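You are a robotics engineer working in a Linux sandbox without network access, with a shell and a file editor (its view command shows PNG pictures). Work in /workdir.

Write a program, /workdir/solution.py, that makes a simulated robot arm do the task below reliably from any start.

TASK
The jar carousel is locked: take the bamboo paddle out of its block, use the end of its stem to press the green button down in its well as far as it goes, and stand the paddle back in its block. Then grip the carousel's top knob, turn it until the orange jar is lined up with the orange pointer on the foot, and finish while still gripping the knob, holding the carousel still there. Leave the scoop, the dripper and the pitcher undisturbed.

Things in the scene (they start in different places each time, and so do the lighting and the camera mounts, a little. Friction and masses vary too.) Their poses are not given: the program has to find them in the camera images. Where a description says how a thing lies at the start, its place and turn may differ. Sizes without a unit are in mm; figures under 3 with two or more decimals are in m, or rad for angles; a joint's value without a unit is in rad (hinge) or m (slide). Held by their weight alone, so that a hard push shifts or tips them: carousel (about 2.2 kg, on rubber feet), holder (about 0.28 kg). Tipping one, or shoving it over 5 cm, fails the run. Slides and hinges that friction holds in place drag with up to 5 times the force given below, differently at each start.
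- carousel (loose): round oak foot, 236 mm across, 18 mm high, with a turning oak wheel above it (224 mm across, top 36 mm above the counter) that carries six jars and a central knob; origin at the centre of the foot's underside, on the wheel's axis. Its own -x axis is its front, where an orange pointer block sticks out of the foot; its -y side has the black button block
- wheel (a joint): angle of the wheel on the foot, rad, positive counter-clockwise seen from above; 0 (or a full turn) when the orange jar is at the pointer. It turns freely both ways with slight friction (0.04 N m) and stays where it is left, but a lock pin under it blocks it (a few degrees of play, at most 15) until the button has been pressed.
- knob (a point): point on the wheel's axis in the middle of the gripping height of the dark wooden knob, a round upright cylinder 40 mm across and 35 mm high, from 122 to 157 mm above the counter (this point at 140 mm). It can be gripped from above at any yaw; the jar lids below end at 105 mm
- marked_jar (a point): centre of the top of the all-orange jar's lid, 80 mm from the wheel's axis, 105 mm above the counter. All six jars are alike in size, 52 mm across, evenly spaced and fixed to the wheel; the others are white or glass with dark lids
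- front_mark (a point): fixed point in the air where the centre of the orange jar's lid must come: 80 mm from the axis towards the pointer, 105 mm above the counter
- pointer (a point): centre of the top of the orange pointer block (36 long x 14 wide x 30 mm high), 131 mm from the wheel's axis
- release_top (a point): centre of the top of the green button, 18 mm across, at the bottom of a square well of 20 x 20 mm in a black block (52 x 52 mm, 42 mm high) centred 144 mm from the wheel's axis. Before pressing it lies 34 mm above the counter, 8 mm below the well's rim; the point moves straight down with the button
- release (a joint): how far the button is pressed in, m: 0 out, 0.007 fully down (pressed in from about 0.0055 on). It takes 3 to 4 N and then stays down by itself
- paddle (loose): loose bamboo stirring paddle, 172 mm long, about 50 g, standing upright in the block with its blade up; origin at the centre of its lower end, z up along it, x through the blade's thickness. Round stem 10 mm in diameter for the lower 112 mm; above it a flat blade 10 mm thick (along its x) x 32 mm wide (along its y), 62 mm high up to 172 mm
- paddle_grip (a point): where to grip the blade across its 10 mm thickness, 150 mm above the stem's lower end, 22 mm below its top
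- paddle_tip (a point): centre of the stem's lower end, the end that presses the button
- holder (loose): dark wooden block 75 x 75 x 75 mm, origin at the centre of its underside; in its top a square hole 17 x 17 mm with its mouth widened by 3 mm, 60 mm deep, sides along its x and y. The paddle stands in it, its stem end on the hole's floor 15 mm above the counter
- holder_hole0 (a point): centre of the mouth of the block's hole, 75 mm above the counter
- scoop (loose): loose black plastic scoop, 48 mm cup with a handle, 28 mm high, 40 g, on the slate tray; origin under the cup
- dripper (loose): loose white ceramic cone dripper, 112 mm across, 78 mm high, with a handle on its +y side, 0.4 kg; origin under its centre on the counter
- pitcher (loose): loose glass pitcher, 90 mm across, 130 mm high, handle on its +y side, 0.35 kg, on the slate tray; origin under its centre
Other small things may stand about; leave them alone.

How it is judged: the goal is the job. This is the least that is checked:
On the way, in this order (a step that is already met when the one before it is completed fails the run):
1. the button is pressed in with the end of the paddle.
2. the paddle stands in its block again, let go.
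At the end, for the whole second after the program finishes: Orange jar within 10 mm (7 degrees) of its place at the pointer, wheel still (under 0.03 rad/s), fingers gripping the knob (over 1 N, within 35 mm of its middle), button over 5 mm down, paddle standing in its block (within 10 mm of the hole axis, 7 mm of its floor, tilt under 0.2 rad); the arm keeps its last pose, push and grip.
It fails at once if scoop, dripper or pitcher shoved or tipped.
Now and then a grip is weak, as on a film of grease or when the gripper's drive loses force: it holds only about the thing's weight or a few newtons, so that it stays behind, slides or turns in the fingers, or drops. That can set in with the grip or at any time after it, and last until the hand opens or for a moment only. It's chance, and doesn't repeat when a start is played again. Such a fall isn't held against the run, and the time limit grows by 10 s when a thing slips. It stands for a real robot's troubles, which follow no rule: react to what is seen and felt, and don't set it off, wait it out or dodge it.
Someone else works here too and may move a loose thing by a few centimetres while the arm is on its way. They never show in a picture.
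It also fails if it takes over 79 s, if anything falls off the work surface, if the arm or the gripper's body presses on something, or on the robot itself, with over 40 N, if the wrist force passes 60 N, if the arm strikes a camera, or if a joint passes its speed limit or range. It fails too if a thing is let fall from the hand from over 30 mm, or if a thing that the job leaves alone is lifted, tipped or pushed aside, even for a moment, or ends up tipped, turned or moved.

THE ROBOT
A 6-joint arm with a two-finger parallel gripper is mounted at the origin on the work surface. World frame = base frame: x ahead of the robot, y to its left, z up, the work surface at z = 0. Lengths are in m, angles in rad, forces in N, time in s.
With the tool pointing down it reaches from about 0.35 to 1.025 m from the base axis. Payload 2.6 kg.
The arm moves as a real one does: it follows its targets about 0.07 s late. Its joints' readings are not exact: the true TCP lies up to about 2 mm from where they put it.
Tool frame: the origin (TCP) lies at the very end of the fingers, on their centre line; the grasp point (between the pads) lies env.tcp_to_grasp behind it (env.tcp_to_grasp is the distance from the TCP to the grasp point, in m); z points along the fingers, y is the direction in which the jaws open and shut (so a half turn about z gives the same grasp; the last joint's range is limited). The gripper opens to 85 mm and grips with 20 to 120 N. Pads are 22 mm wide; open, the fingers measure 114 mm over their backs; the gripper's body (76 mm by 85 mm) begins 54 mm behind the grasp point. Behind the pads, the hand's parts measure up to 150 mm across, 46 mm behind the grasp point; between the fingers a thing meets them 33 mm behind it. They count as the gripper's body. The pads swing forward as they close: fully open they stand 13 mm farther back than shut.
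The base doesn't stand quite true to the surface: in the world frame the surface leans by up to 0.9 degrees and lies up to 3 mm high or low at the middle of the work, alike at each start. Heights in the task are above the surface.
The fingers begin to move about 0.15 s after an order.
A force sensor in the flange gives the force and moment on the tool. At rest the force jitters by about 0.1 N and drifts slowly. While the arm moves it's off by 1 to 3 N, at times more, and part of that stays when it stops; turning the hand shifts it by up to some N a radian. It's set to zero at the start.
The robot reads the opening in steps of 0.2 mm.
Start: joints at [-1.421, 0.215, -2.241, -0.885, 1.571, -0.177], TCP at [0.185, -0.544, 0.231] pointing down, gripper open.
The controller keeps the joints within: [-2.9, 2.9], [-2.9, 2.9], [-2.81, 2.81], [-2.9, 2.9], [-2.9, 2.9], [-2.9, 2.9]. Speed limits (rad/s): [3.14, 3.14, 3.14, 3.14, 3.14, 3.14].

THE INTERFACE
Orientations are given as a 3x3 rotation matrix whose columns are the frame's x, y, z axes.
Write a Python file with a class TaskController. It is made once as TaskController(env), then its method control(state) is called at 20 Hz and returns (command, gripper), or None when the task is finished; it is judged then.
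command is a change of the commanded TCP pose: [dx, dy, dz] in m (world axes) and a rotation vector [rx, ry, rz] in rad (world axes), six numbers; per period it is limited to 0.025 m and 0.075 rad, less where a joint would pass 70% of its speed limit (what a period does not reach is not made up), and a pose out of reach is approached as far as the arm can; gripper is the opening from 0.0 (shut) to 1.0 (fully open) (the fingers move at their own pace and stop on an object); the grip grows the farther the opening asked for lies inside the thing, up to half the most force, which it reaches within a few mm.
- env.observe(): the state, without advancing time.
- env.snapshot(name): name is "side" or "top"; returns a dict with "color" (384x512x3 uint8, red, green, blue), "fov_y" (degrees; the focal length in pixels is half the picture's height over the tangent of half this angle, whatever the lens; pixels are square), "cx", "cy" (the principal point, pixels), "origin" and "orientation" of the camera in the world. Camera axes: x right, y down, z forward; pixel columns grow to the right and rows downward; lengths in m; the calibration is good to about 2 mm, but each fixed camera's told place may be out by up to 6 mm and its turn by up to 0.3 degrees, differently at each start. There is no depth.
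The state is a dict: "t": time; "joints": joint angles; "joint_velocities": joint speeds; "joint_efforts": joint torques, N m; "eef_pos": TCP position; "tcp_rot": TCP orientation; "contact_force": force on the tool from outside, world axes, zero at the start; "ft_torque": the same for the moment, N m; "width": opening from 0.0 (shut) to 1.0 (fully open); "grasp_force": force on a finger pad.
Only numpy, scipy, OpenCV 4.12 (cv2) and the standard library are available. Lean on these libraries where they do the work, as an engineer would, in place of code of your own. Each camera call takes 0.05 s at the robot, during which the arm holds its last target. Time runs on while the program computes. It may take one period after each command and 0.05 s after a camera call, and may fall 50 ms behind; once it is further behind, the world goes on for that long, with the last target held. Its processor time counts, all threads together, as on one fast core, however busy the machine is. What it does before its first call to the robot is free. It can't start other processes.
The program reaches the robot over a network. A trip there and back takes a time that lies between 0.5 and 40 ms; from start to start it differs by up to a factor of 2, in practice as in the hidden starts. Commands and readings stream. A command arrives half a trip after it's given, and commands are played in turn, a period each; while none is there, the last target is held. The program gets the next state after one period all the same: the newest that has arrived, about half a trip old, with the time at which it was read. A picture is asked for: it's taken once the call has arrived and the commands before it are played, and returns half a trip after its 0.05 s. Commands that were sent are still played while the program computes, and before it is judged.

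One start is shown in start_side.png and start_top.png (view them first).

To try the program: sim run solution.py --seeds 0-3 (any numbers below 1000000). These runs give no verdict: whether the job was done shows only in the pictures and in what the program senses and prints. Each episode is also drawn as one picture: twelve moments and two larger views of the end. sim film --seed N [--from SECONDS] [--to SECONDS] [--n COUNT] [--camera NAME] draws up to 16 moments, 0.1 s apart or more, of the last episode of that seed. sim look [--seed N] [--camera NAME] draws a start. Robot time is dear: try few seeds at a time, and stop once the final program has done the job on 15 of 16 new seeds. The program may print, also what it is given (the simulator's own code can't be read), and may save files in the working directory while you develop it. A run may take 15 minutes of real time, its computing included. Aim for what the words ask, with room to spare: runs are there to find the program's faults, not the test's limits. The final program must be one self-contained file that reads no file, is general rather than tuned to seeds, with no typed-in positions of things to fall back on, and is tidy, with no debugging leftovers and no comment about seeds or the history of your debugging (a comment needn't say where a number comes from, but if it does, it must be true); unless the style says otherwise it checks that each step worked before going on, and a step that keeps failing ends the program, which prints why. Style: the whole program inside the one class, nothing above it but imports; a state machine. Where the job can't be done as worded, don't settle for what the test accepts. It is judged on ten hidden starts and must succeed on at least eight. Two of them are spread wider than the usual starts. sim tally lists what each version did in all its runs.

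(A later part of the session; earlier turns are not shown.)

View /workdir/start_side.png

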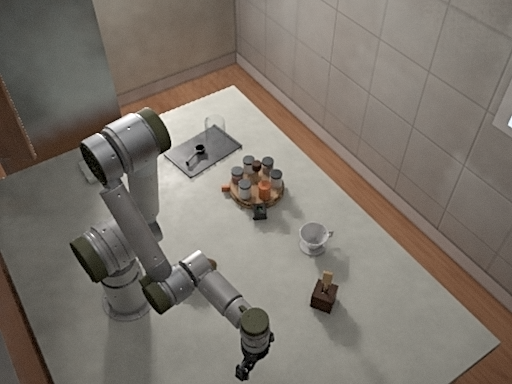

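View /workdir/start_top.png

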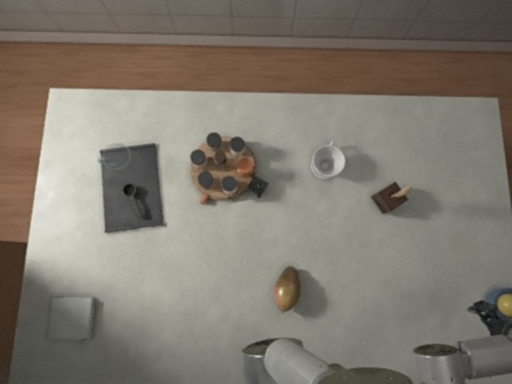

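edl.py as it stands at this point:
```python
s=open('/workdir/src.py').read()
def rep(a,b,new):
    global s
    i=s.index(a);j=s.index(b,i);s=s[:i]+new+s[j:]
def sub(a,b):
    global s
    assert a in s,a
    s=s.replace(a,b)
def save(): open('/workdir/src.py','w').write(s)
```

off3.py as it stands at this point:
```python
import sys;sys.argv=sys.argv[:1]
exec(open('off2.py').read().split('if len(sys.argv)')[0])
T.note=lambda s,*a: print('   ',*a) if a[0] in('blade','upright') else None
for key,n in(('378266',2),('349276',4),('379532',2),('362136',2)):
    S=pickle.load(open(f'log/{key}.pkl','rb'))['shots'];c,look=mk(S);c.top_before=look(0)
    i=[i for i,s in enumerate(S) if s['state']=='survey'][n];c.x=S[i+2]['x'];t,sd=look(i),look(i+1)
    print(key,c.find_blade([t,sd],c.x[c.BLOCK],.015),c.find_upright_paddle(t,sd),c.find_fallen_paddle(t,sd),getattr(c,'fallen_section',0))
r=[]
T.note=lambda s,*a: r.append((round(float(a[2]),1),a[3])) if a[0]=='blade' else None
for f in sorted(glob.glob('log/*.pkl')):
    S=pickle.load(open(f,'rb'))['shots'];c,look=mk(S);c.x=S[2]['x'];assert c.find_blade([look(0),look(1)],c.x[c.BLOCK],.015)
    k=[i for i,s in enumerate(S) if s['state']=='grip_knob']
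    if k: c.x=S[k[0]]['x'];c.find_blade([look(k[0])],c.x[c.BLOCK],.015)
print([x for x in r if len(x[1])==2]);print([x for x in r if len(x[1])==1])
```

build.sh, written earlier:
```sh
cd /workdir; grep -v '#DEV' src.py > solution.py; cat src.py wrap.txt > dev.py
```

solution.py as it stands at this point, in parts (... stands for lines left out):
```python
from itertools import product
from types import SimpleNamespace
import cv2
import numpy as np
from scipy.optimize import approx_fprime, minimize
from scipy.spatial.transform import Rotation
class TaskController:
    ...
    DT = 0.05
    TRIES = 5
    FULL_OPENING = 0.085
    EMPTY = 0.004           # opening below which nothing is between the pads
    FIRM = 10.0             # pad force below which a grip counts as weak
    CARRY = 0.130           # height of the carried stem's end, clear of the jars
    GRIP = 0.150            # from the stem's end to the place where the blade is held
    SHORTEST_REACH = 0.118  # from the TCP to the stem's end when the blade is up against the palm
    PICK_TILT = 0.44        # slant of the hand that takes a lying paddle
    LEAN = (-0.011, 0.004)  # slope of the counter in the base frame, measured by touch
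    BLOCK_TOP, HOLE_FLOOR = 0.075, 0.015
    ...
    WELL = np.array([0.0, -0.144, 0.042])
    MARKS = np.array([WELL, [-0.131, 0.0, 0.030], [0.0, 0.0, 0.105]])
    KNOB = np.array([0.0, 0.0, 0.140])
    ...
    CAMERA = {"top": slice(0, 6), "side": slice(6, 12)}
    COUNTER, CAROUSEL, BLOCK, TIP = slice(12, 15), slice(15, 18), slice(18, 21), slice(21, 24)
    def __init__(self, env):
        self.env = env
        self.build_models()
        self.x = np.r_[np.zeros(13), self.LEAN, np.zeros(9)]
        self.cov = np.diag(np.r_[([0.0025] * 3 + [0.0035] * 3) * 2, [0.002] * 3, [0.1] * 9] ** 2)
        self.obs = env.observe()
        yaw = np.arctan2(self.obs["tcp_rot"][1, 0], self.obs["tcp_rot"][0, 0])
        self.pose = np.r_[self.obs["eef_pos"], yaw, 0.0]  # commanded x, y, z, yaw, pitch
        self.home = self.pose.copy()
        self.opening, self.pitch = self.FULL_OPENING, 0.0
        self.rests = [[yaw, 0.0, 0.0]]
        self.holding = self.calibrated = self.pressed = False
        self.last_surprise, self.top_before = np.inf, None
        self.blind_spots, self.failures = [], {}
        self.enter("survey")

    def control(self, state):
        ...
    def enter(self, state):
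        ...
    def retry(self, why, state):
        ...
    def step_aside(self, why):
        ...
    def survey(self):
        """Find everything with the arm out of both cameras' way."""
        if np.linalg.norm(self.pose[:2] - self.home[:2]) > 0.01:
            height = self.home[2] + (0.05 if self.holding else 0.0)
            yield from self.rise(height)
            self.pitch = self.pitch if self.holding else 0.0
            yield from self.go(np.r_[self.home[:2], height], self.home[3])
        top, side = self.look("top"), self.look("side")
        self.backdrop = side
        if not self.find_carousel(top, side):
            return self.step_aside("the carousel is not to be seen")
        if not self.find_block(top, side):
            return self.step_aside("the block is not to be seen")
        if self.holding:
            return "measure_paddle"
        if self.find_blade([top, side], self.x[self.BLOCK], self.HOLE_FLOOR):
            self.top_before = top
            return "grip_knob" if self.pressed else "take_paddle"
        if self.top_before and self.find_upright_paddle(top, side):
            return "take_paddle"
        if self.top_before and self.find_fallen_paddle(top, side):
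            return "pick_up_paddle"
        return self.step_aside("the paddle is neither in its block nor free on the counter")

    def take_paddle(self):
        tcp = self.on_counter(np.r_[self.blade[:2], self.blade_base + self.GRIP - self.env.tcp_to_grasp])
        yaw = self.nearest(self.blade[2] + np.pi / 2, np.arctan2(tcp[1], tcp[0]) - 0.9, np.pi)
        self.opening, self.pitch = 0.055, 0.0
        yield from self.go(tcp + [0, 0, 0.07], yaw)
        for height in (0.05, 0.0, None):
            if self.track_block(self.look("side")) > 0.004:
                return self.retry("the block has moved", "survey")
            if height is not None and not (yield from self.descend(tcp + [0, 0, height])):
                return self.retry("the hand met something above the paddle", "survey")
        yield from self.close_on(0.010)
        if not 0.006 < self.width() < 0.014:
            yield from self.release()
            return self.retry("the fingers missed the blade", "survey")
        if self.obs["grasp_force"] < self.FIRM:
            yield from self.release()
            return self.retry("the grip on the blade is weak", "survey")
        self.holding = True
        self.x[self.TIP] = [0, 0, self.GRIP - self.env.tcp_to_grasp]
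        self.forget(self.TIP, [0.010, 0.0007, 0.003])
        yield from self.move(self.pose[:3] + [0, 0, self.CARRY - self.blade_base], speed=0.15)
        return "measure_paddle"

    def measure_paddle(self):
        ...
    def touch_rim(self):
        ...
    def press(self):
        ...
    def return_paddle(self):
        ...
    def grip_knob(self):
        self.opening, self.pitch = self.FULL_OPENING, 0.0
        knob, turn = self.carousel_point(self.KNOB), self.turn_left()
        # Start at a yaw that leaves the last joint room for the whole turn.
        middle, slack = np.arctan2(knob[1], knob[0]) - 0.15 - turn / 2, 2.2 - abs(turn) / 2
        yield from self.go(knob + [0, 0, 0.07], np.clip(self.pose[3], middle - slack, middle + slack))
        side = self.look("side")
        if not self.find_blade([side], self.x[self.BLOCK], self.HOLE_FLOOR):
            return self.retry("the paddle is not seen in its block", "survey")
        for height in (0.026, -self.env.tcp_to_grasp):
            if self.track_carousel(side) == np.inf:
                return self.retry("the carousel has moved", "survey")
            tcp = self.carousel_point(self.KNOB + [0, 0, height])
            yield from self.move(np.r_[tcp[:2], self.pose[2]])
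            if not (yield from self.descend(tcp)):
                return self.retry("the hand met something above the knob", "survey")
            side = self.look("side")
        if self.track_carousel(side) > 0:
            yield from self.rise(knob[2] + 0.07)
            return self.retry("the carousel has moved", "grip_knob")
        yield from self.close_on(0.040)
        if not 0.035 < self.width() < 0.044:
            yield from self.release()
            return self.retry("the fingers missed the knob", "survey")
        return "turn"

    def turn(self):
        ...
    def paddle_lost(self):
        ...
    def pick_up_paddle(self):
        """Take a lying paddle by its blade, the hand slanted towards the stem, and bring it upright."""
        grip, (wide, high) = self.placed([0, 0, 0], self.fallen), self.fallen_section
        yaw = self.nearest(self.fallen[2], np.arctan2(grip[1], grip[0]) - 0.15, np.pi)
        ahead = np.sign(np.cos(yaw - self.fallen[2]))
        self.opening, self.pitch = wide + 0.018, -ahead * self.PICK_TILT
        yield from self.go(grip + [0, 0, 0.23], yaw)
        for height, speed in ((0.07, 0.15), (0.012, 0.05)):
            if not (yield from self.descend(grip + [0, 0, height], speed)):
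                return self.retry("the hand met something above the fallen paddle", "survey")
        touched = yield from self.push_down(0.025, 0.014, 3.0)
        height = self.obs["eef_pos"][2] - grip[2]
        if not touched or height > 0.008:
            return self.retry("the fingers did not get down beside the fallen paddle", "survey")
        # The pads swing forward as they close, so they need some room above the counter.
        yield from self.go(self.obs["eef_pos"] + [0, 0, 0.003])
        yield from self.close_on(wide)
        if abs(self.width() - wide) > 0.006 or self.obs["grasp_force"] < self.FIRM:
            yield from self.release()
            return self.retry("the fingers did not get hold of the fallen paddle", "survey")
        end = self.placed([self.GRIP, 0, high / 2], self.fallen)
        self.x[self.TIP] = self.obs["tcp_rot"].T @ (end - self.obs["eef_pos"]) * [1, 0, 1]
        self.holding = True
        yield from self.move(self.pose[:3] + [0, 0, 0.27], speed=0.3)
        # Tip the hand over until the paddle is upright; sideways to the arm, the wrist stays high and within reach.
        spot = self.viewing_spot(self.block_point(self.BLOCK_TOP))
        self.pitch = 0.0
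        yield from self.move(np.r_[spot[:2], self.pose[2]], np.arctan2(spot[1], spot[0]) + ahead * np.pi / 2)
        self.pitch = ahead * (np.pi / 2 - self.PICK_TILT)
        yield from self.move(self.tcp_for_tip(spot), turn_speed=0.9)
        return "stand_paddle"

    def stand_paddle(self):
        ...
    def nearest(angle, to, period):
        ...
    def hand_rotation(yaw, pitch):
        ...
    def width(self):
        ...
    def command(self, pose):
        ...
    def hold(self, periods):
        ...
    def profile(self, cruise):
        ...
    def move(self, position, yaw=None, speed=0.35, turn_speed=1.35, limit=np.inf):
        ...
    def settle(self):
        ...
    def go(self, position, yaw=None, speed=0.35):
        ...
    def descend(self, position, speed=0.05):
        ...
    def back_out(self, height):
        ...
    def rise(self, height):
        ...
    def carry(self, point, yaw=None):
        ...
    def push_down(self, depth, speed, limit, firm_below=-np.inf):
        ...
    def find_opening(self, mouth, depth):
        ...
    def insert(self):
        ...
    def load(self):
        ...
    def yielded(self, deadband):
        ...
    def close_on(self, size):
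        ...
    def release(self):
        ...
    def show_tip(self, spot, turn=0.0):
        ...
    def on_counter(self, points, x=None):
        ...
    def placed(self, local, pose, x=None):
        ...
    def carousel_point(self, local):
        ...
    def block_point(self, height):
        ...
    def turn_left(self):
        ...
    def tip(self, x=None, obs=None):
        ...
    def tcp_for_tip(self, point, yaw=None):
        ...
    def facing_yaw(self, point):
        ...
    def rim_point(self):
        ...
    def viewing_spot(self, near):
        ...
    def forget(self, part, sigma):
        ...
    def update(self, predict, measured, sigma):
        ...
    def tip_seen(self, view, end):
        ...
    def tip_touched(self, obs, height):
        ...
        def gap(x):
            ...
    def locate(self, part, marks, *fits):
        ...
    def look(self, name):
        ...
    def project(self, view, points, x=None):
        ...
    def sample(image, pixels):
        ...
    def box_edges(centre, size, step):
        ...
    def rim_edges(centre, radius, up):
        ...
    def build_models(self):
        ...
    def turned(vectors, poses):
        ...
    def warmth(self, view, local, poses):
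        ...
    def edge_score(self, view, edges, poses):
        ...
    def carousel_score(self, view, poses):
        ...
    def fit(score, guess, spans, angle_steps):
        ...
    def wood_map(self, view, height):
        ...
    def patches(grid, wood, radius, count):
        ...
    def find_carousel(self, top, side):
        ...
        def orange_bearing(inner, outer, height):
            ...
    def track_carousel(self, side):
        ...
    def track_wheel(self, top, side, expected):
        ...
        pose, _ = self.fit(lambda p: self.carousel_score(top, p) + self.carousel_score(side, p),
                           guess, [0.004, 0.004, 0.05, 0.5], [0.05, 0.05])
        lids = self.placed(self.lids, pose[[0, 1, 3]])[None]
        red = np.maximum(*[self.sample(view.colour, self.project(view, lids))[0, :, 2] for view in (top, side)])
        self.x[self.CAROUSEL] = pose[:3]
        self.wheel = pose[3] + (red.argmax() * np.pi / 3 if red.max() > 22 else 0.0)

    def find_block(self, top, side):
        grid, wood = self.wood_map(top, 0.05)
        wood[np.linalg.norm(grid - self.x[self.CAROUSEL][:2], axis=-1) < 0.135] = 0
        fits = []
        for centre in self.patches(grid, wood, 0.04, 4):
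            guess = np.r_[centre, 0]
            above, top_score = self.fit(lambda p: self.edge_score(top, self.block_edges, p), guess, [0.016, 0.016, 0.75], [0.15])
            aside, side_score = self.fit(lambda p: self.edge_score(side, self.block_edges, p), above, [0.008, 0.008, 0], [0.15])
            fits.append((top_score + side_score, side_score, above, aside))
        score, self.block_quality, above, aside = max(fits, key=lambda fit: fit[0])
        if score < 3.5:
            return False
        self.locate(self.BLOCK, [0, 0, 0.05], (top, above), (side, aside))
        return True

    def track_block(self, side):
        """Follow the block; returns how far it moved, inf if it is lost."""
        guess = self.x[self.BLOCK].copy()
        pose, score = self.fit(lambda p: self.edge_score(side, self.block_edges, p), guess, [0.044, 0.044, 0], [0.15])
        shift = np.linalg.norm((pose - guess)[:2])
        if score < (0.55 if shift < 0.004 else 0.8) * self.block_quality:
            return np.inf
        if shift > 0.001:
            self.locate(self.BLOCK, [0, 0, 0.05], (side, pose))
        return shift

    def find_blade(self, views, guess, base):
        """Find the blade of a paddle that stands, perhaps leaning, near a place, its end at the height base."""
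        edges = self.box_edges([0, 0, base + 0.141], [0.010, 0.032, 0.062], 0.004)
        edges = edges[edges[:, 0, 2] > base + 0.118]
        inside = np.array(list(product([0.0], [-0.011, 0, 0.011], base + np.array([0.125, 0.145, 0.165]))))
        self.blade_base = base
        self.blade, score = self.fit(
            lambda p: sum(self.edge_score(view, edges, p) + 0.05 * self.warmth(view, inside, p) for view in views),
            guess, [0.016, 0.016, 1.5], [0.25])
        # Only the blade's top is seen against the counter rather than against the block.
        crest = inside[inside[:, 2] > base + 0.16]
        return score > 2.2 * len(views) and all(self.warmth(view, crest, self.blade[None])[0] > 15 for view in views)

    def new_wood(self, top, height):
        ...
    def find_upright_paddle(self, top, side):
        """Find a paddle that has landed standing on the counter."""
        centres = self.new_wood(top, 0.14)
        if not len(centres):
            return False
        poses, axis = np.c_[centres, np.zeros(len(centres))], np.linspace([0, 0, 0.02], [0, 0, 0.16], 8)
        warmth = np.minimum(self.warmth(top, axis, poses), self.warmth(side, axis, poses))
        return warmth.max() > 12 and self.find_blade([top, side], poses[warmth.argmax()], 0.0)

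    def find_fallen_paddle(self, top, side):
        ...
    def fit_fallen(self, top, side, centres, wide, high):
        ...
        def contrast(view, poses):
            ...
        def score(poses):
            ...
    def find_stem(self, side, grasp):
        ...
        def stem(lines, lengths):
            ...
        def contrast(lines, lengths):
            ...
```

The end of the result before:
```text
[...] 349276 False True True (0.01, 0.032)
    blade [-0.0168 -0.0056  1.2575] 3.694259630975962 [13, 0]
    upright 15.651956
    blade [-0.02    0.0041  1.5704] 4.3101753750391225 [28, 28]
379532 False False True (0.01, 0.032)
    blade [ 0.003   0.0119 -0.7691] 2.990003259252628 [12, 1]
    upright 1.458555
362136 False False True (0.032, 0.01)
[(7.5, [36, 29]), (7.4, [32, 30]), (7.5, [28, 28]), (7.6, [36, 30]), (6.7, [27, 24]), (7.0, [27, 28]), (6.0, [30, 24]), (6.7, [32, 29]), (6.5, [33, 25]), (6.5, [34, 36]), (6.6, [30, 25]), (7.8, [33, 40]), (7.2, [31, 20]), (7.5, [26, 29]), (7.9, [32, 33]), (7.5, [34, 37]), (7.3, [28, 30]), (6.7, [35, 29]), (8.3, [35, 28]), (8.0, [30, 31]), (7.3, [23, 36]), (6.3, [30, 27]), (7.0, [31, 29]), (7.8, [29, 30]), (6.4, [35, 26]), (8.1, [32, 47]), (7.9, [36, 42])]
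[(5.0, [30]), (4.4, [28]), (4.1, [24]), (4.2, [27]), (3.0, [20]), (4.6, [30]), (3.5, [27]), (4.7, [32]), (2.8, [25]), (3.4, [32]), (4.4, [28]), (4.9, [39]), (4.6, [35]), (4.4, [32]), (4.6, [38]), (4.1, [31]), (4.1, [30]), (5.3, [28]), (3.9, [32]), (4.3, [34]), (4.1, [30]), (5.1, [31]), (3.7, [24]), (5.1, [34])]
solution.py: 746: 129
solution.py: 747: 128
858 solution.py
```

```bash
cd /workdir; cat > ed.py <<'E'
from edl import *
sub("def find_blade(self, views, guess, base):","def find_blade(self, views, guess, base, least_score=0.0):")
sub("score > 2.2 * len(views) and all(self.warmth(view, crest, self.blade[None])[0] > 15 for view in views)","score > least_score and all(self.warmth(view, crest, self.blade[None])[0] > 15 for view in views)")
sub("warmth.max() > 12 and self.find_blade([top, side], poses[warmth.argmax()], 0.0)","warmth.max() > 14 and self.find_blade([top, side], poses[warmth.argmax()], 0.0, 5.4)")
sub('''self.x[self.BLOCK], self.HOLE_FLOOR):
            self.top_before = top''','''self.x[self.BLOCK], self.HOLE_FLOOR, 4.4):
            self.top_before, self.seen_in_block = top, True''')
sub('''        if not self.find_blade([side], self.x[self.BLOCK], self.HOLE_FLOOR):
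''','''        self.seen_in_block = self.seen_in_block or self.find_blade([side], self.x[self.BLOCK], self.HOLE_FLOOR)
        if not self.seen_in_block:
''')
sub('''        self.holding = True
        self.x[self.TIP] = [0, 0''','''        self.holding, self.seen_in_block = True, False
        self.x[self.TIP] = [0, 0''')
sub("self.holding = self.calibrated = self.pressed = False","self.holding = self.calibrated = self.pressed = self.seen_in_block = False")
sub('''            above, top_score = self.fit(lambda p: self.edge_score(top, self.block_edges, p), guess, [0.016, 0.016, 0.75], [0.15])
            aside, side_score = self.fit(lambda p: self.edge_score(side, self.block_edges, p), above, [0.008, 0.008, 0], [0.15])
''','''            above, top_score = self.fit_block(top, np.r_[centre, 0], [0.016, 0.016, 0.75])
            aside, side_score = self.fit_block(side, above, [0.008, 0.008, 0])
''')
sub("            guess = np.r_[centre, 0]\n","")
sub("self.fit(lambda p: self.edge_score(side, self.block_edges, p), guess, [0.044, 0.044, 0], [0.15])","self.fit_block(side, guess, [0.044, 0.044, 0])")
sub("    def find_block(",'''    def fit_block(self, view, guess, spans):
        return self.fit(lambda p: self.edge_score(view, self.block_edges, p), guess, spans, [0.15])

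    def find_block(''')
save()
E
python ed.py; python off3.py | grep -E "^[0-9]"; bash build.sh; sed -n 1,480p solution.py
```

```text
378266 False True False (0.01, 0.032)
349276 False False True (0.01, 0.032)
379532 False False True (0.01, 0.032)
362136 False False True (0.032, 0.01)
from itertools import product
from types import SimpleNamespace

import cv2
import numpy as np
from scipy.optimize import approx_fprime, minimize
from scipy.spatial.transform import Rotation


class TaskController:
    """Unlocks the jar carousel with the paddle and turns the orange jar to the pointer.

    A state machine. Each state is a generator that yields one command per period and
    returns the name of the next state:

        survey > take_paddle > measure_paddle > touch_rim > press > return_paddle
               > grip_knob > turn > done

    A failed check leads back to an earlier state. A dropped paddle leads through paddle_lost
    and survey to pick_up_paddle > stand_paddle. A check that keeps failing leads to "failed".

    Things are found by fitting their edges to the pictures. The cameras' told poses are
    too rough for the well, so a Kalman filter estimates their errors together with the
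    things' poses, from pictures of the held stem and from a touch on the well's rim.
    """

    DT = 0.05
    TRIES = 5
    FULL_OPENING = 0.085
    EMPTY = 0.004           # opening below which nothing is between the pads
    FIRM = 10.0             # pad force below which a grip counts as weak
    CARRY = 0.130           # height of the carried stem's end, clear of the jars
    GRIP = 0.150            # from the stem's end to the place where the blade is held
    SHORTEST_REACH = 0.118  # from the TCP to the stem's end when the blade is up against the palm
    PICK_TILT = 0.44        # slant of the hand that takes a lying paddle
    LEAN = (-0.011, 0.004)  # slope of the counter in the base frame, measured by touch

    BLOCK_TOP, HOLE_FLOOR = 0.075, 0.015

    # Points of the carousel, in its own frame.
    WELL = np.array([0.0, -0.144, 0.042])
    MARKS = np.array([WELL, [-0.131, 0.0, 0.030], [0.0, 0.0, 0.105]])
    KNOB = np.array([0.0, 0.0, 0.140])

    # Parts of the filter's state: each camera's error (turn, shift), the counter (height, slopes),
    # the carousel and the block (x, y, yaw), and the stem's end in the tool frame.
    CAMERA = {"top": slice(0, 6), "side": slice(6, 12)}
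    COUNTER, CAROUSEL, BLOCK, TIP = slice(12, 15), slice(15, 18), slice(18, 21), slice(21, 24)

    def __init__(self, env):
        self.env = env
        self.build_models()
        self.x = np.r_[np.zeros(13), self.LEAN, np.zeros(9)]
        self.cov = np.diag(np.r_[([0.0025] * 3 + [0.0035] * 3) * 2, [0.002] * 3, [0.1] * 9] ** 2)
        self.obs = env.observe()
        yaw = np.arctan2(self.obs["tcp_rot"][1, 0], self.obs["tcp_rot"][0, 0])
        self.pose = np.r_[self.obs["eef_pos"], yaw, 0.0]  # commanded x, y, z, yaw, pitch
        self.home = self.pose.copy()
        self.opening, self.pitch = self.FULL_OPENING, 0.0
        self.rests = [[yaw, 0.0, 0.0]]
        self.holding = self.calibrated = self.pressed = self.seen_in_block = False
        self.last_surprise, self.top_before = np.inf, None
        self.blind_spots, self.failures = [], {}
        self.enter("survey")

    def control(self, state):
        self.obs = state
        if self.holding and self.width() < self.EMPTY:
            self.enter("paddle_lost")
        while self.state not in ("done", "failed"):
            try:
                return next(self.activity)
            except StopIteration as stop:
                self.enter(stop.value)
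        return None

    def enter(self, state):
        self.state = state
        if state not in ("done", "failed"):
            self.activity = getattr(self, state)()

    def retry(self, why, state):
        self.failures[why] = self.failures.get(why, 0) + 1
        if self.failures[why] >= self.TRIES:
            print(f"Giving up after {self.TRIES} tries: {why}.")
            return "failed"
        print(f"{self.obs['t']:.1f} s: {why}; next: {state}.")
        return state

    def step_aside(self, why):
        """Survey again with the arm swung farther out of the way, in case it hid something."""
        if self.home[0] > 0.05:
            self.home = np.r_[Rotation.from_euler("z", -0.35).apply(self.home[:3]), self.home[3] - 0.35, 0.0]
        return self.retry(why, "survey")

    # ------------------------------------------------------------------ states

    def survey(self):
        """Find everything with the arm out of both cameras' way."""
        if np.linalg.norm(self.pose[:2] - self.home[:2]) > 0.01:
            height = self.home[2] + (0.05 if self.holding else 0.0)
            yield from self.rise(height)
            self.pitch = self.pitch if self.holding else 0.0
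            yield from self.go(np.r_[self.home[:2], height], self.home[3])
        top, side = self.look("top"), self.look("side")
        self.backdrop = side
        if not self.find_carousel(top, side):
            return self.step_aside("the carousel is not to be seen")
        if not self.find_block(top, side):
            return self.step_aside("the block is not to be seen")
        if self.holding:
            return "measure_paddle"
        if self.find_blade([top, side], self.x[self.BLOCK], self.HOLE_FLOOR, 4.4):
            self.top_before, self.seen_in_block = top, True
            return "grip_knob" if self.pressed else "take_paddle"
        if self.top_before and self.find_upright_paddle(top, side):
            return "take_paddle"
        if self.top_before and self.find_fallen_paddle(top, side):
            return "pick_up_paddle"
        return self.step_aside("the paddle is neither in its block nor free on the counter")

    def take_paddle(self):
        tcp = self.on_counter(np.r_[self.blade[:2], self.blade_base + self.GRIP - self.env.tcp_to_grasp])
        yaw = self.nearest(self.blade[2] + np.pi / 2, np.arctan2(tcp[1], tcp[0]) - 0.9, np.pi)
        self.opening, self.pitch = 0.055, 0.0
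        yield from self.go(tcp + [0, 0, 0.07], yaw)
        for height in (0.05, 0.0, None):
            if self.track_block(self.look("side")) > 0.004:
                return self.retry("the block has moved", "survey")
            if height is not None and not (yield from self.descend(tcp + [0, 0, height])):
                return self.retry("the hand met something above the paddle", "survey")
        yield from self.close_on(0.010)
        if not 0.006 < self.width() < 0.014:
            yield from self.release()
            return self.retry("the fingers missed the blade", "survey")
        if self.obs["grasp_force"] < self.FIRM:
            yield from self.release()
            return self.retry("the grip on the blade is weak", "survey")
        self.holding, self.seen_in_block = True, False
        self.x[self.TIP] = [0, 0, self.GRIP - self.env.tcp_to_grasp]
        self.forget(self.TIP, [0.010, 0.0007, 0.003])
        yield from self.move(self.pose[:3] + [0, 0, self.CARRY - self.blade_base], speed=0.15)
        return "measure_paddle"

    def measure_paddle(self):
        """Show the stem to the side camera. Two hand yaws tell its place in the hand from the camera's error."""
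        spot = self.viewing_spot(self.block_point(self.BLOCK_TOP) if self.pressed else self.carousel_point(self.WELL))
        for turn in [0.0] if self.calibrated else [-np.pi / 2, 0.0]:
            if not (yield from self.show_tip(spot, turn)):
                return "paddle_lost"
        self.calibrated = True
        return "return_paddle" if self.pressed else "touch_rim"

    def touch_rim(self):
        """Feel the height of the well's rim, which also fixes the well's distance from the side camera."""
        yield from self.carry(self.carousel_point(self.WELL + [0, 0, 0.08]))
        if self.track_carousel(self.look("side")) == np.inf:
            return self.retry("the carousel has moved", "survey")
        yield from self.move(self.tcp_for_tip(self.rim_point() + [0, 0, 0.075]))
        for height in (0.045, 0.014):
            if not (yield from self.descend(self.tcp_for_tip(self.rim_point() + [0, 0, height]))):
                return self.retry("the stem met something above the well", "measure_paddle")
            if self.track_carousel(self.look("side")) > 0:
                return self.retry("the carousel has moved", "touch_rim")
        touched = yield from self.push_down(0.035, 0.014, 2.5)
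        self.tcp_at_rim, surprise = self.obs["eef_pos"][2], self.tip(obs=self.onset)[2] - self.rim_point()[2]
        yield from self.go(self.obs["eef_pos"] + [0, 0, 0.007])
        if self.track_carousel(self.look("side")) > 0:
            return self.retry("the carousel has moved", "touch_rim")
        repeated, self.last_surprise = abs(surprise - self.last_surprise) < 0.002, surprise
        if not touched or (abs(surprise) > 0.007 and not repeated):
            return self.retry("the stem did not meet the well's rim where it should", "measure_paddle")
        self.tip_touched(self.onset, self.WELL[2])
        # Whatever way the hand went after the contact began, the paddle slid up in the fingers.
        self.x[self.TIP][2] -= self.onset["eef_pos"][2] - self.tcp_at_rim
        return "press"

    def press(self):
        """Press to the button's hard stop, 15 mm under the rim, and check that the paddle did not give instead."""
        if not (yield from self.find_opening(self.carousel_point(self.WELL), 0.005)):
            return self.retry("the stem did not go into the well", "measure_paddle")
        # In a weak grip the paddle slides up until it meets the palm, so the travel allows for that.
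        reach = self.x[self.TIP][2]
        travel = 0.020 + max(reach - self.SHORTEST_REACH, 0.0)
        stopped = yield from self.push_down(travel, 0.010, 25.0, firm_below=self.tcp_at_rim - 0.014)
        depth = self.tcp_at_rim - self.obs["eef_pos"][2]
        yield from self.back_out(depth + 0.015)
        if not (yield from self.show_tip(self.viewing_spot(self.block_point(self.BLOCK_TOP)))):
            return "paddle_lost"
        slid = reach - self.x[self.TIP][2]
        if not (stopped and depth > 0.0135 and 0.010 < depth - max(slid, 0.0) < 0.021):
            return self.retry("the button did not go all the way down", "measure_paddle")
        print(f"{self.obs['t']:.1f} s: the button is down, {1000 * depth:.1f} mm under the rim.")
        self.pressed = True
        return "return_paddle"

    def return_paddle(self):
        yield from self.carry(self.block_point(0.10))
        if self.track_block(self.look("side")) == np.inf:
            return self.retry("the block has moved", "survey")
        if not (yield from self.insert()):
            return self.retry("the stem did not go into the block", "measure_paddle")
        yield from self.release()
        return "grip_knob"

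    def grip_knob(self):
        self.opening, self.pitch = self.FULL_OPENING, 0.0
        knob, turn = self.carousel_point(self.KNOB), self.turn_left()
        # Start at a yaw that leaves the last joint room for the whole turn.
        middle, slack = np.arctan2(knob[1], knob[0]) - 0.15 - turn / 2, 2.2 - abs(turn) / 2
        yield from self.go(knob + [0, 0, 0.07], np.clip(self.pose[3], middle - slack, middle + slack))
        side = self.look("side")
        self.seen_in_block = self.seen_in_block or self.find_blade([side], self.x[self.BLOCK], self.HOLE_FLOOR)
        if not self.seen_in_block:
            return self.retry("the paddle is not seen in its block", "survey")
        for height in (0.026, -self.env.tcp_to_grasp):
            if self.track_carousel(side) == np.inf:
                return self.retry("the carousel has moved", "survey")
            tcp = self.carousel_point(self.KNOB + [0, 0, height])
            yield from self.move(np.r_[tcp[:2], self.pose[2]])
            if not (yield from self.descend(tcp)):
                return self.retry("the hand met something above the knob", "survey")
            side = self.look("side")
        if self.track_carousel(side) > 0:
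            yield from self.rise(knob[2] + 0.07)
            return self.retry("the carousel has moved", "grip_knob")
        yield from self.close_on(0.040)
        if not 0.035 < self.width() < 0.044:
            yield from self.release()
            return self.retry("the fingers missed the knob", "survey")
        return "turn"

    def turn(self):
        turn, start, rest = self.turn_left(), self.pose[3], self.obs["ft_torque"][2]
        for share in np.r_[self.profile(abs(turn) / 0.8), np.ones(5)]:
            yield self.command(np.r_[self.yielded(2.5), start + share * turn, 0.0])
            if abs(self.obs["ft_torque"][2] - rest) > 0.8:
                self.pressed = False
                yield from self.release()
                return self.retry("the wheel is still locked", "survey")
        # The servos would build up force against any position error that is left standing.
        for _ in range(2):
            yield self.command(np.r_[self.obs["eef_pos"], self.pose[3:]])
            yield from self.hold(3)
        expected = self.wheel + turn
        self.track_wheel(self.look("top"), self.look("side"), expected)
        yield from self.hold(1)
        if abs(self.nearest(self.wheel - expected, 0.0, 2 * np.pi)) > 0.15 or self.obs["grasp_force"] < self.FIRM:
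            yield from self.release()
            return self.retry("the grip on the knob did not hold", "grip_knob")
        if abs(self.turn_left()) > 0.035:
            return self.retry("the jar is not yet at the pointer", "turn")
        print(f"{self.obs['t']:.1f} s: done; the jar is {np.degrees(abs(self.turn_left())):.1f} degrees from the pointer"
              f" and the knob is held with {self.obs['grasp_force']:.0f} N.")
        return "done"

    def paddle_lost(self):
        if self.width() > self.EMPTY and self.obs["grasp_force"] > 0.3:
            self.blind_spots.append(self.tip())
            return self.retry("the held stem is not to be seen", "measure_paddle" if abs(self.pitch) < 1 else "stand_paddle")
        self.holding, self.opening = False, 0.055
        yield from self.hold(4)
        yield from self.back_out(0.01)
        return self.retry("the paddle is not in the hand", "survey")

    def pick_up_paddle(self):
        """Take a lying paddle by its blade, the hand slanted towards the stem, and bring it upright."""
        grip, (wide, high) = self.placed([0, 0, 0], self.fallen), self.fallen_section
        yaw = self.nearest(self.fallen[2], np.arctan2(grip[1], grip[0]) - 0.15, np.pi)
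        ahead = np.sign(np.cos(yaw - self.fallen[2]))
        self.opening, self.pitch = wide + 0.018, -ahead * self.PICK_TILT
        yield from self.go(grip + [0, 0, 0.23], yaw)
        for height, speed in ((0.07, 0.15), (0.012, 0.05)):
            if not (yield from self.descend(grip + [0, 0, height], speed)):
                return self.retry("the hand met something above the fallen paddle", "survey")
        touched = yield from self.push_down(0.025, 0.014, 3.0)
        height = self.obs["eef_pos"][2] - grip[2]
        if not touched or height > 0.008:
            return self.retry("the fingers did not get down beside the fallen paddle", "survey")
        # The pads swing forward as they close, so they need some room above the counter.
        yield from self.go(self.obs["eef_pos"] + [0, 0, 0.003])
        yield from self.close_on(wide)
        if abs(self.width() - wide) > 0.006 or self.obs["grasp_force"] < self.FIRM:
            yield from self.release()
            return self.retry("the fingers did not get hold of the fallen paddle", "survey")
        end = self.placed([self.GRIP, 0, high / 2], self.fallen)
        self.x[self.TIP] = self.obs["tcp_rot"].T @ (end - self.obs["eef_pos"]) * [1, 0, 1]
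        self.holding = True
        yield from self.move(self.pose[:3] + [0, 0, 0.27], speed=0.3)
        # Tip the hand over until the paddle is upright; sideways to the arm, the wrist stays high and within reach.
        spot = self.viewing_spot(self.block_point(self.BLOCK_TOP))
        self.pitch = 0.0
        yield from self.move(np.r_[spot[:2], self.pose[2]], np.arctan2(spot[1], spot[0]) + ahead * np.pi / 2)
        self.pitch = ahead * (np.pi / 2 - self.PICK_TILT)
        yield from self.move(self.tcp_for_tip(spot), turn_speed=0.9)
        return "stand_paddle"

    def stand_paddle(self):
        """Put a picked-up paddle into the block, after a look and a touch have told where its end is."""
        yield from self.carry(self.viewing_spot(self.block_point(self.BLOCK_TOP)))
        side = self.look("side")
        end, _ = self.find_stem(side, self.tip() + [0, 0, self.GRIP])
        if end is None:
            return "paddle_lost"
        self.forget(self.TIP, [0.01] * 3)
        self.tip_seen(side, end)
        yaw = self.facing_yaw(self.block_point(0.0))
        beside = self.block_point(self.BLOCK_TOP) + 0.024 * np.array([np.cos(yaw), np.sin(yaw), 0])
        yield from self.carry(beside + [0, 0, 0.035])
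        self.track_block(self.look("side"))
        free = yield from self.descend(self.tcp_for_tip(beside + [0, 0, 0.014]))
        if free and (yield from self.push_down(0.03, 0.014, 2.5)):
            self.tip_touched(self.obs, self.BLOCK_TOP)
            yield from self.go(self.obs["eef_pos"] + [0, 0, 0.008])
            if (yield from self.insert()):
                self.opening, self.holding = 0.060, False
                yield from self.hold(9)
                yield from self.move(self.pose[:3] - 0.06 * self.obs["tcp_rot"][:, 2], speed=0.2)
                yield from self.move(self.pose[:3] + [0, 0, 0.08])
                return "survey"
        return self.retry("the picked-up paddle did not go into the block", "stand_paddle")

    # ------------------------------------------------------------------ motion

    @staticmethod
    def nearest(angle, to, period):
        return to + (angle - to + period / 2) % period - period / 2

    @staticmethod
    def hand_rotation(yaw, pitch):
        return Rotation.from_euler("ZYX", [yaw, pitch, np.pi])

    def width(self):
        return self.obs["width"] * self.FULL_OPENING

    def command(self, pose):
        turn = self.hand_rotation(*pose[3:]) * self.hand_rotation(*self.pose[3:]).inv()
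        step = np.r_[pose[:3] - self.pose[:3], turn.as_rotvec()]
        self.pose = np.array(pose)
        return step, self.opening / self.FULL_OPENING

    def hold(self, periods):
        """Stand still; returns the force at rest."""
        forces = []
        for _ in range(periods):
            yield self.command(self.pose)
            forces.append(self.obs["contact_force"])
        return np.mean(forces[-3:], axis=0)

    def profile(self, cruise):
        """The share of the way after each period, for a trapezoid of speed."""
        rate = np.convolve(np.ones(int(cruise / self.DT) + 1), np.ones(round(min(0.35, 0.15 + cruise) / self.DT)))
        return np.cumsum(rate) / rate.sum()

    def move(self, position, yaw=None, speed=0.35, turn_speed=1.35, limit=np.inf):
        """Move in a line; returns False as soon as the force has changed by more than the limit."""
        start, rest = self.pose.copy(), self.obs["contact_force"]
        span = np.r_[position, start[3] if yaw is None else yaw, self.pitch] - start
        for share in self.profile(max(np.linalg.norm(span[:3]) / speed, np.linalg.norm(span[3:]) / turn_speed)):
            yield self.command(start + share * span)
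            if np.linalg.norm(self.obs["contact_force"] - rest) > limit:
                return False
        return True

    def settle(self):
        for count in range(12):
            yield self.command(self.pose)
            if count >= 2 and np.linalg.norm(self.obs["eef_pos"] - self.pose[:3]) < 0.0012:
                return

    def go(self, position, yaw=None, speed=0.35):
        """Move through free air and come to rest, making up for what a speed limit cut off."""
        yield from self.move(position, yaw, speed)
        yield from self.settle()
        if np.linalg.norm(self.obs["eef_pos"] - self.pose[:3]) > 0.008:
            self.pose[:3] = self.obs["eef_pos"]
            yield from self.move(position, yaw, speed)
            yield from self.settle()
        if abs(self.pitch) < 0.1:
            self.rests.append([self.pose[3], *self.obs["contact_force"][:2]])

    def descend(self, position, speed=0.05):
        """Go down ready to recoil; returns whether the way was free."""
        yield from self.hold(1)
        if (yield from self.move(position, speed=speed, limit=6.0)):
            yield from self.hold(3)
            return True
        yield self.command(np.r_[self.obs["eef_pos"] + [0, 0, 0.004], self.pose[3:]])
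        yield from self.back_out(0.02)
        return False

    def back_out(self, height):
        yield from self.move(self.obs["eef_pos"] + [0, 0, height], speed=0.1)

    def rise(self, height):
        if self.pose[2] < height - 0.012:
            yield from self.move(np.r_[self.pose[:2], height], speed=0.2)

    def carry(self, point, yaw=None):
        """Bring the stem's end to a point, clear of the jars and, where it is in the way, of the knob."""
        target = self.tcp_for_tip(point, yaw)
        path = np.linspace(self.tip(), point, 30)[:, :2]
        if np.linalg.norm(path - self.x[self.CAROUSEL][:2], axis=1).min() < 0.07:
            yield from self.rise(self.tcp_for_tip([0, 0, 0.2])[2])
            yield from self.move(np.r_[target[:2], self.pose[2]], yaw)
        else:
            yield from self.rise(min(target[2], self.tcp_for_tip([0, 0, self.CARRY])[2]))
        yield from self.go(target, yaw)

    def push_down(self, depth, speed, limit, firm_below=-np.inf):
        """Feel downwards; returns whether the force limit was met. Below firm_below a firm touch is enough.

        The reading at which the contact began is left in self.onset.
        """
        rest = yield from self.hold(3)
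        touching = False
        for step in np.r_[np.full(round(depth / speed / self.DT), speed * self.DT), np.zeros(2)]:
            yield self.command(self.pose - [0, 0, step, 0, 0])
            push = (self.obs["contact_force"] - rest)[2]
            if not touching:
                self.onset = self.obs
            touching = push > 1.3
            if push > (self.FIRM if self.obs["eef_pos"][2] < firm_below else limit):
                return True
        return False

    def find_opening(self, mouth, depth):
        """Get the stem's end into a hole, trying beside the expected place if it meets the edge."""
        axes = Rotation.from_euler("z", self.facing_yaw(mouth))
        for right, away in [(0, 0), (0, 1), (0, -1), (1, 0), (-1, 0)]:
            above = self.tcp_for_tip(mouth + axes.apply([0.005 * right, 0.005 * away, 0.007]))
            yield from self.go(np.r_[above[:2], max(above[2], self.pose[2])], speed=0.06)
            if self.pose[2] > above[2] + 0.004 and not (yield from self.descend(above)):
                return False
            if not (yield from self.push_down(self.pose[2] - above[2] + 0.007 + depth, 0.014, 2.5)):
                return True
            yield from self.go(self.obs["eef_pos"] + [0, 0, 0.007])
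        return False

    def insert(self):
        """Lower the stem to the floor of the block's hole; returns whether it got there."""
        mouth, floor = self.block_point(self.BLOCK_TOP), self.block_point(self.HOLE_FLOOR)
        if not (yield from self.find_opening(mouth, 0.010)):
            return False
        stopped = (yield from self.push_down(0.040, 0.04, 5.0)) or (yield from self.push_down(0.05, 0.014, 3.0))
        if stopped and self.tip()[2] < floor[2] + 0.012:
            yield self.command(np.r_[self.pose[:2], self.obs["eef_pos"][2], self.pose[3:]])
            return True
        yield from self.back_out(mouth[2] - self.tip()[2] + 0.02)
        return False

    def load(self):
        """The force since the grip began, less the sensor's bias, which turns with the hand."""
        yaw, fx, fy = np.array(self.rests).T
        bias = np.linalg.lstsq(np.c_[np.exp(1j * yaw), np.ones(len(yaw))], fx + 1j * fy, rcond=0.05)[0][0]
        shift = bias * (np.exp(1j * self.pose[3]) - np.exp(1j * self.grip_yaw))
        return self.obs["contact_force"] - self.grip_rest - [shift.real, shift.imag, 0]

    def yielded(self, deadband):
        """The next target of a hand that gives way to what it holds."""
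        load = self.load()
        give = np.clip(4e-5 * (load - np.clip(load, -deadband, deadband)), -6e-4, 6e-4)
        return self.pose[:3] + give + 0.12 * (self.obs["eef_pos"] - self.pose[:3])

    def close_on(self, size):
        self.opening = size + 0.014
        self.grip_rest, self.grip_yaw = (yield from self.hold(10)), self.pose[3]
        self.pose[:3] = self.obs["eef_pos"]
        for opening in np.r_[np.linspace(size + 0.014, size - 0.008, 12), np.zeros(7)]:
            self.opening = opening
            yield self.command(np.r_[self.yielded(1.0), self.pose[3:]])

    def release(self):
        self.opening, self.holding = min(self.FULL_OPENING, self.width() + 0.035), False
        yield from self.hold(11)
        yield from self.move(self.pose[:3] + [0, 0, 0.075], speed=0.2)

    def show_tip(self, spot, turn=0.0):
        """Measure the held stem and set it upright; returns False if the hand is empty."""
        for _ in range(3):
```

```bash
cd /workdir; cat > ed.py <<'E'
from edl import *
sub("# Whatever way the hand went after the contact began, the paddle slid up in the fingers.","# Any travel after the contact began was the paddle sliding up in the fingers.")
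sub('''        yield from self.go(knob + [0, 0, 0.07], np.clip(self.pose[3], middle - slack, middle + slack))
''','''        yield from self.go(knob + [0, 0, 0.07], np.clip(self.pose[3], middle - slack, middle + slack))
        self.final_yaw = self.pose[3] + turn
''')
sub('''        turn, start, rest = self.turn_left(), self.pose[3], self.obs["ft_torque"][2]
''','''        start, rest = self.pose[3], self.obs["ft_torque"][2]
        turn = self.nearest(self.turn_left(), self.final_yaw - start, 2 * np.pi)
''')
sub('''            self.blind_spots.append(self.tip())
            return self.retry("the held stem is not to be seen", "measure_paddle" if abs(self.pitch) < 1 else "stand_paddle")
''','''            self.blind_spots.append(self.tip())
            tipped_over = abs(self.pitch) > 1.0
            return self.retry("the held stem is not to be seen", "stand_paddle" if tipped_over else "measure_paddle")
''')
sub("    def paddle_lost(self):\n",'''    def paddle_lost(self):
        """Go and look for the paddle, unless the pads still feel it and only the view was bad."""
''')
save()
E
python ed.py; bash build.sh; grep -n "note\|DEV" solution.py; sim run solution.py --seeds 100-107
```

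```text
seed 100: ran (43.8 s, 0.53 s of it while the program computed)
  peaks (forces smoothed over 0.04 s; joint_speed as a share of its limit): {'wrist_N': 17.38, 'joint_speed': 0.5}
  printed:
    23.5 s: the button is down, 14.9 mm under the rim.
    42.5 s: done; the jar is 0.7 degrees from the pointer and the knob is held with 61 N.
seed 101: ran (42.91 s, 0.55 s of it while the program computed)
  peaks (forces smoothed over 0.04 s; joint_speed as a share of its limit): {'wrist_N': 12.07, 'joint_speed': 0.55}
  printed:
    24.5 s: the button is down, 22.9 mm under the rim.
    41.6 s: done; the jar is 0.0 degrees from the pointer and the knob is held with 60 N.
seed 102: ran (45.56 s, 0.51 s of it while the program computed)
  peaks (forces smoothed over 0.04 s; joint_speed as a share of its limit): {'wrist_N': 14.48, 'joint_speed': 0.55}; upsets: ['carousel was moved 26 mm at 14.6 s']
  printed:
    15.2 s: the carousel has moved; next: touch_rim.
    26.7 s: the button is down, 15.0 mm under the rim.
    44.2 s: done; the jar is 0.5 degrees from the pointer and the knob is held with 60 N.
seed 103: ran (44.93 s, 0.52 s of it while the program computed)
  peaks (forces smoothed over 0.04 s; joint_speed as a share of its limit): {'wrist_N': 15.08, 'joint_speed': 0.57}; upsets: ['carousel was moved 18 mm at 14.1 s']
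  printed:
    14.9 s: the carousel has moved; next: touch_rim.
    26.1 s: the button is down, 14.8 mm under the rim.
    43.6 s: done; the jar is 0.0 degrees from the pointer and the knob is held with 60 N.
seed 104: ran (40.45 s, 0.55 s of it while the program computed)
  peaks (forces smoothed over 0.04 s; joint_speed as a share of its limit): {'wrist_N': 13.18, 'joint_speed': 0.45}
  printed:
    23.1 s: the button is down, 15.3 mm under the rim.
    39.1 s: done; the jar is 0.5 degrees from the pointer and the knob is held with 59 N.
seed 105: ran (40.03 s, 0.55 s of it while the program computed)
  peaks (forces smoothed over 0.04 s; joint_speed as a share of its limit): {'wrist_N': 15.71, 'joint_speed': 0.49}; upsets: ['carousel was moved 29 mm at 31.3 s']
  printed:
    21.9 s: the button is down, 14.9 mm under the rim.
    38.7 s: done; the jar is 0.1 degrees from the pointer and the knob is held with 60 N.
seed 106: ran (62.78 s, 0.88 s of it while the program computed)
  peaks (forces smoothed over 0.04 s; joint_speed as a share of its limit): {'wrist_N': 2.06, 'joint_speed': 0.57}
  printed:
    8.1 s: the grip on the blade is weak; next: survey.
    28.9 s: the stem did not meet the well's rim where it should; next: measure_paddle.
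    37.1 s: the stem did not meet the well's rim where it should; next: measure_paddle.
    45.1 s: the stem did not meet the well's rim where it should; next: measure_paddle.
    53.2 s: the stem did not meet the well's rim where it should; next: measure_paddle.
    Giving up after 5 tries: the stem did not meet the well's rim where it should.
seed 107: ran (42.53 s, 0.48 s of it while the program computed)
  peaks (forces smoothed over 0.04 s; joint_speed as a share of its limit): {'wrist_N': 13.02, 'joint_speed': 0.6}
  printed:
    24.0 s: the button is down, 14.9 mm under the rim.
    41.2 s: done; the jar is 0.1 degrees from the pointer and the knob is held with 60 N.
seed 100 drawn, picture: /workdir/pics/film_50_100.png
seed 101 drawn, picture: /workdir/pics/film_50_101.png
seed 102 drawn, picture: /workdir/pics/film_50_102.png
seed 103 drawn, picture: /workdir/pics/film_50_103.png
seed 104 drawn, picture: /workdir/pics/film_50_104.png
seed 105 drawn, picture: /workdir/pics/film_50_105.png
seed 106 drawn, picture: /workdir/pics/film_50_106.png
seed 107 drawn, picture: /workdir/pics/film_50_107.png
8 run
```

View /workdir/pics/film_50_106.png

```bash
cd /workdir; sim film --seed 106 --from 15 --to 30 --n 16
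```

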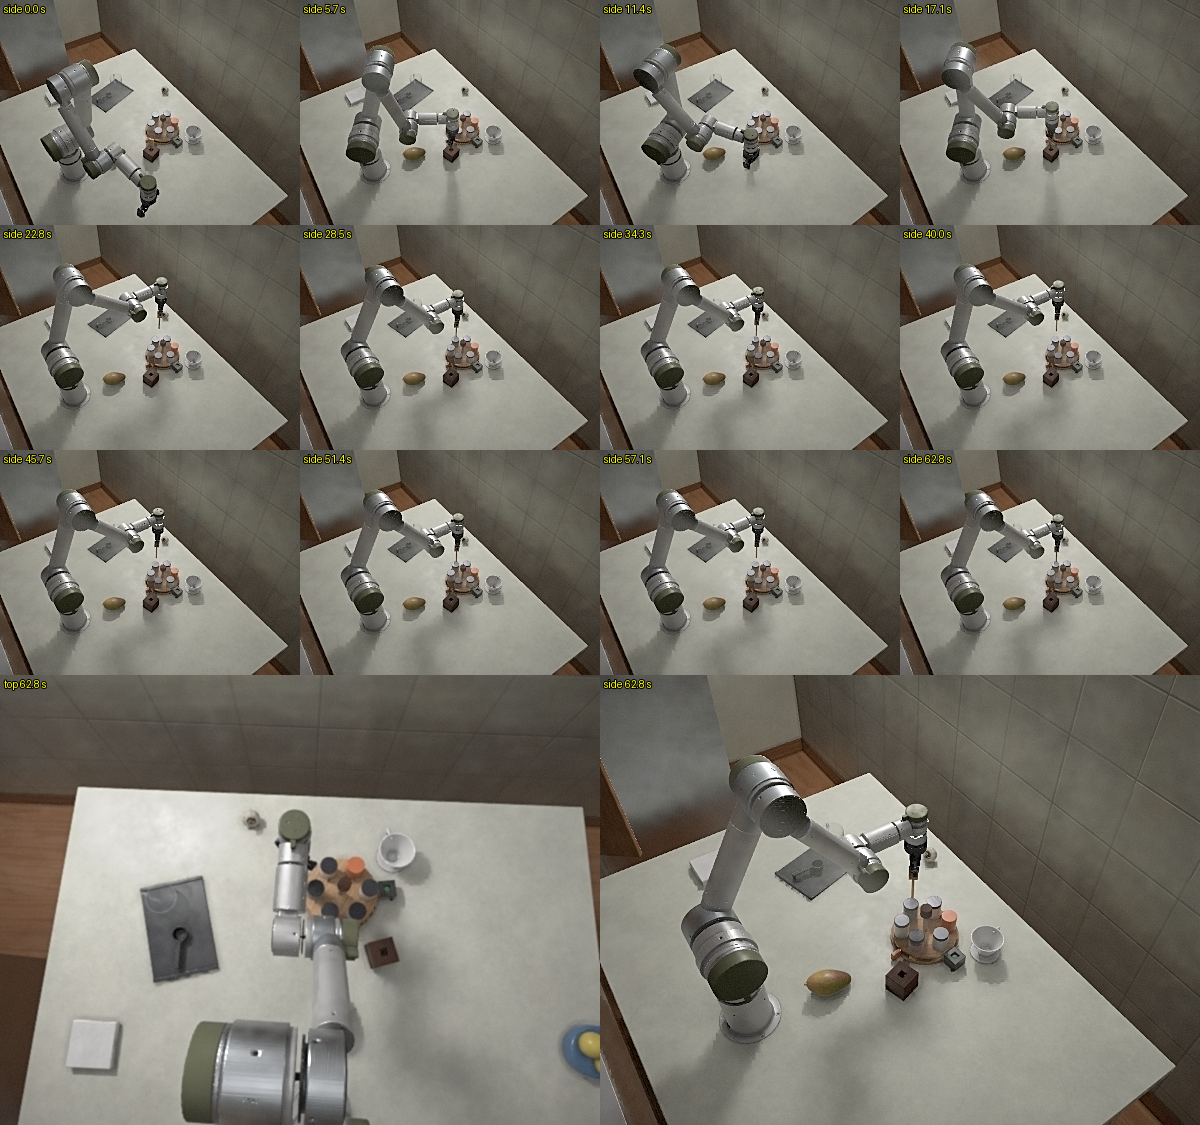

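```text
picture: /workdir/pics/part_1_106.png
```

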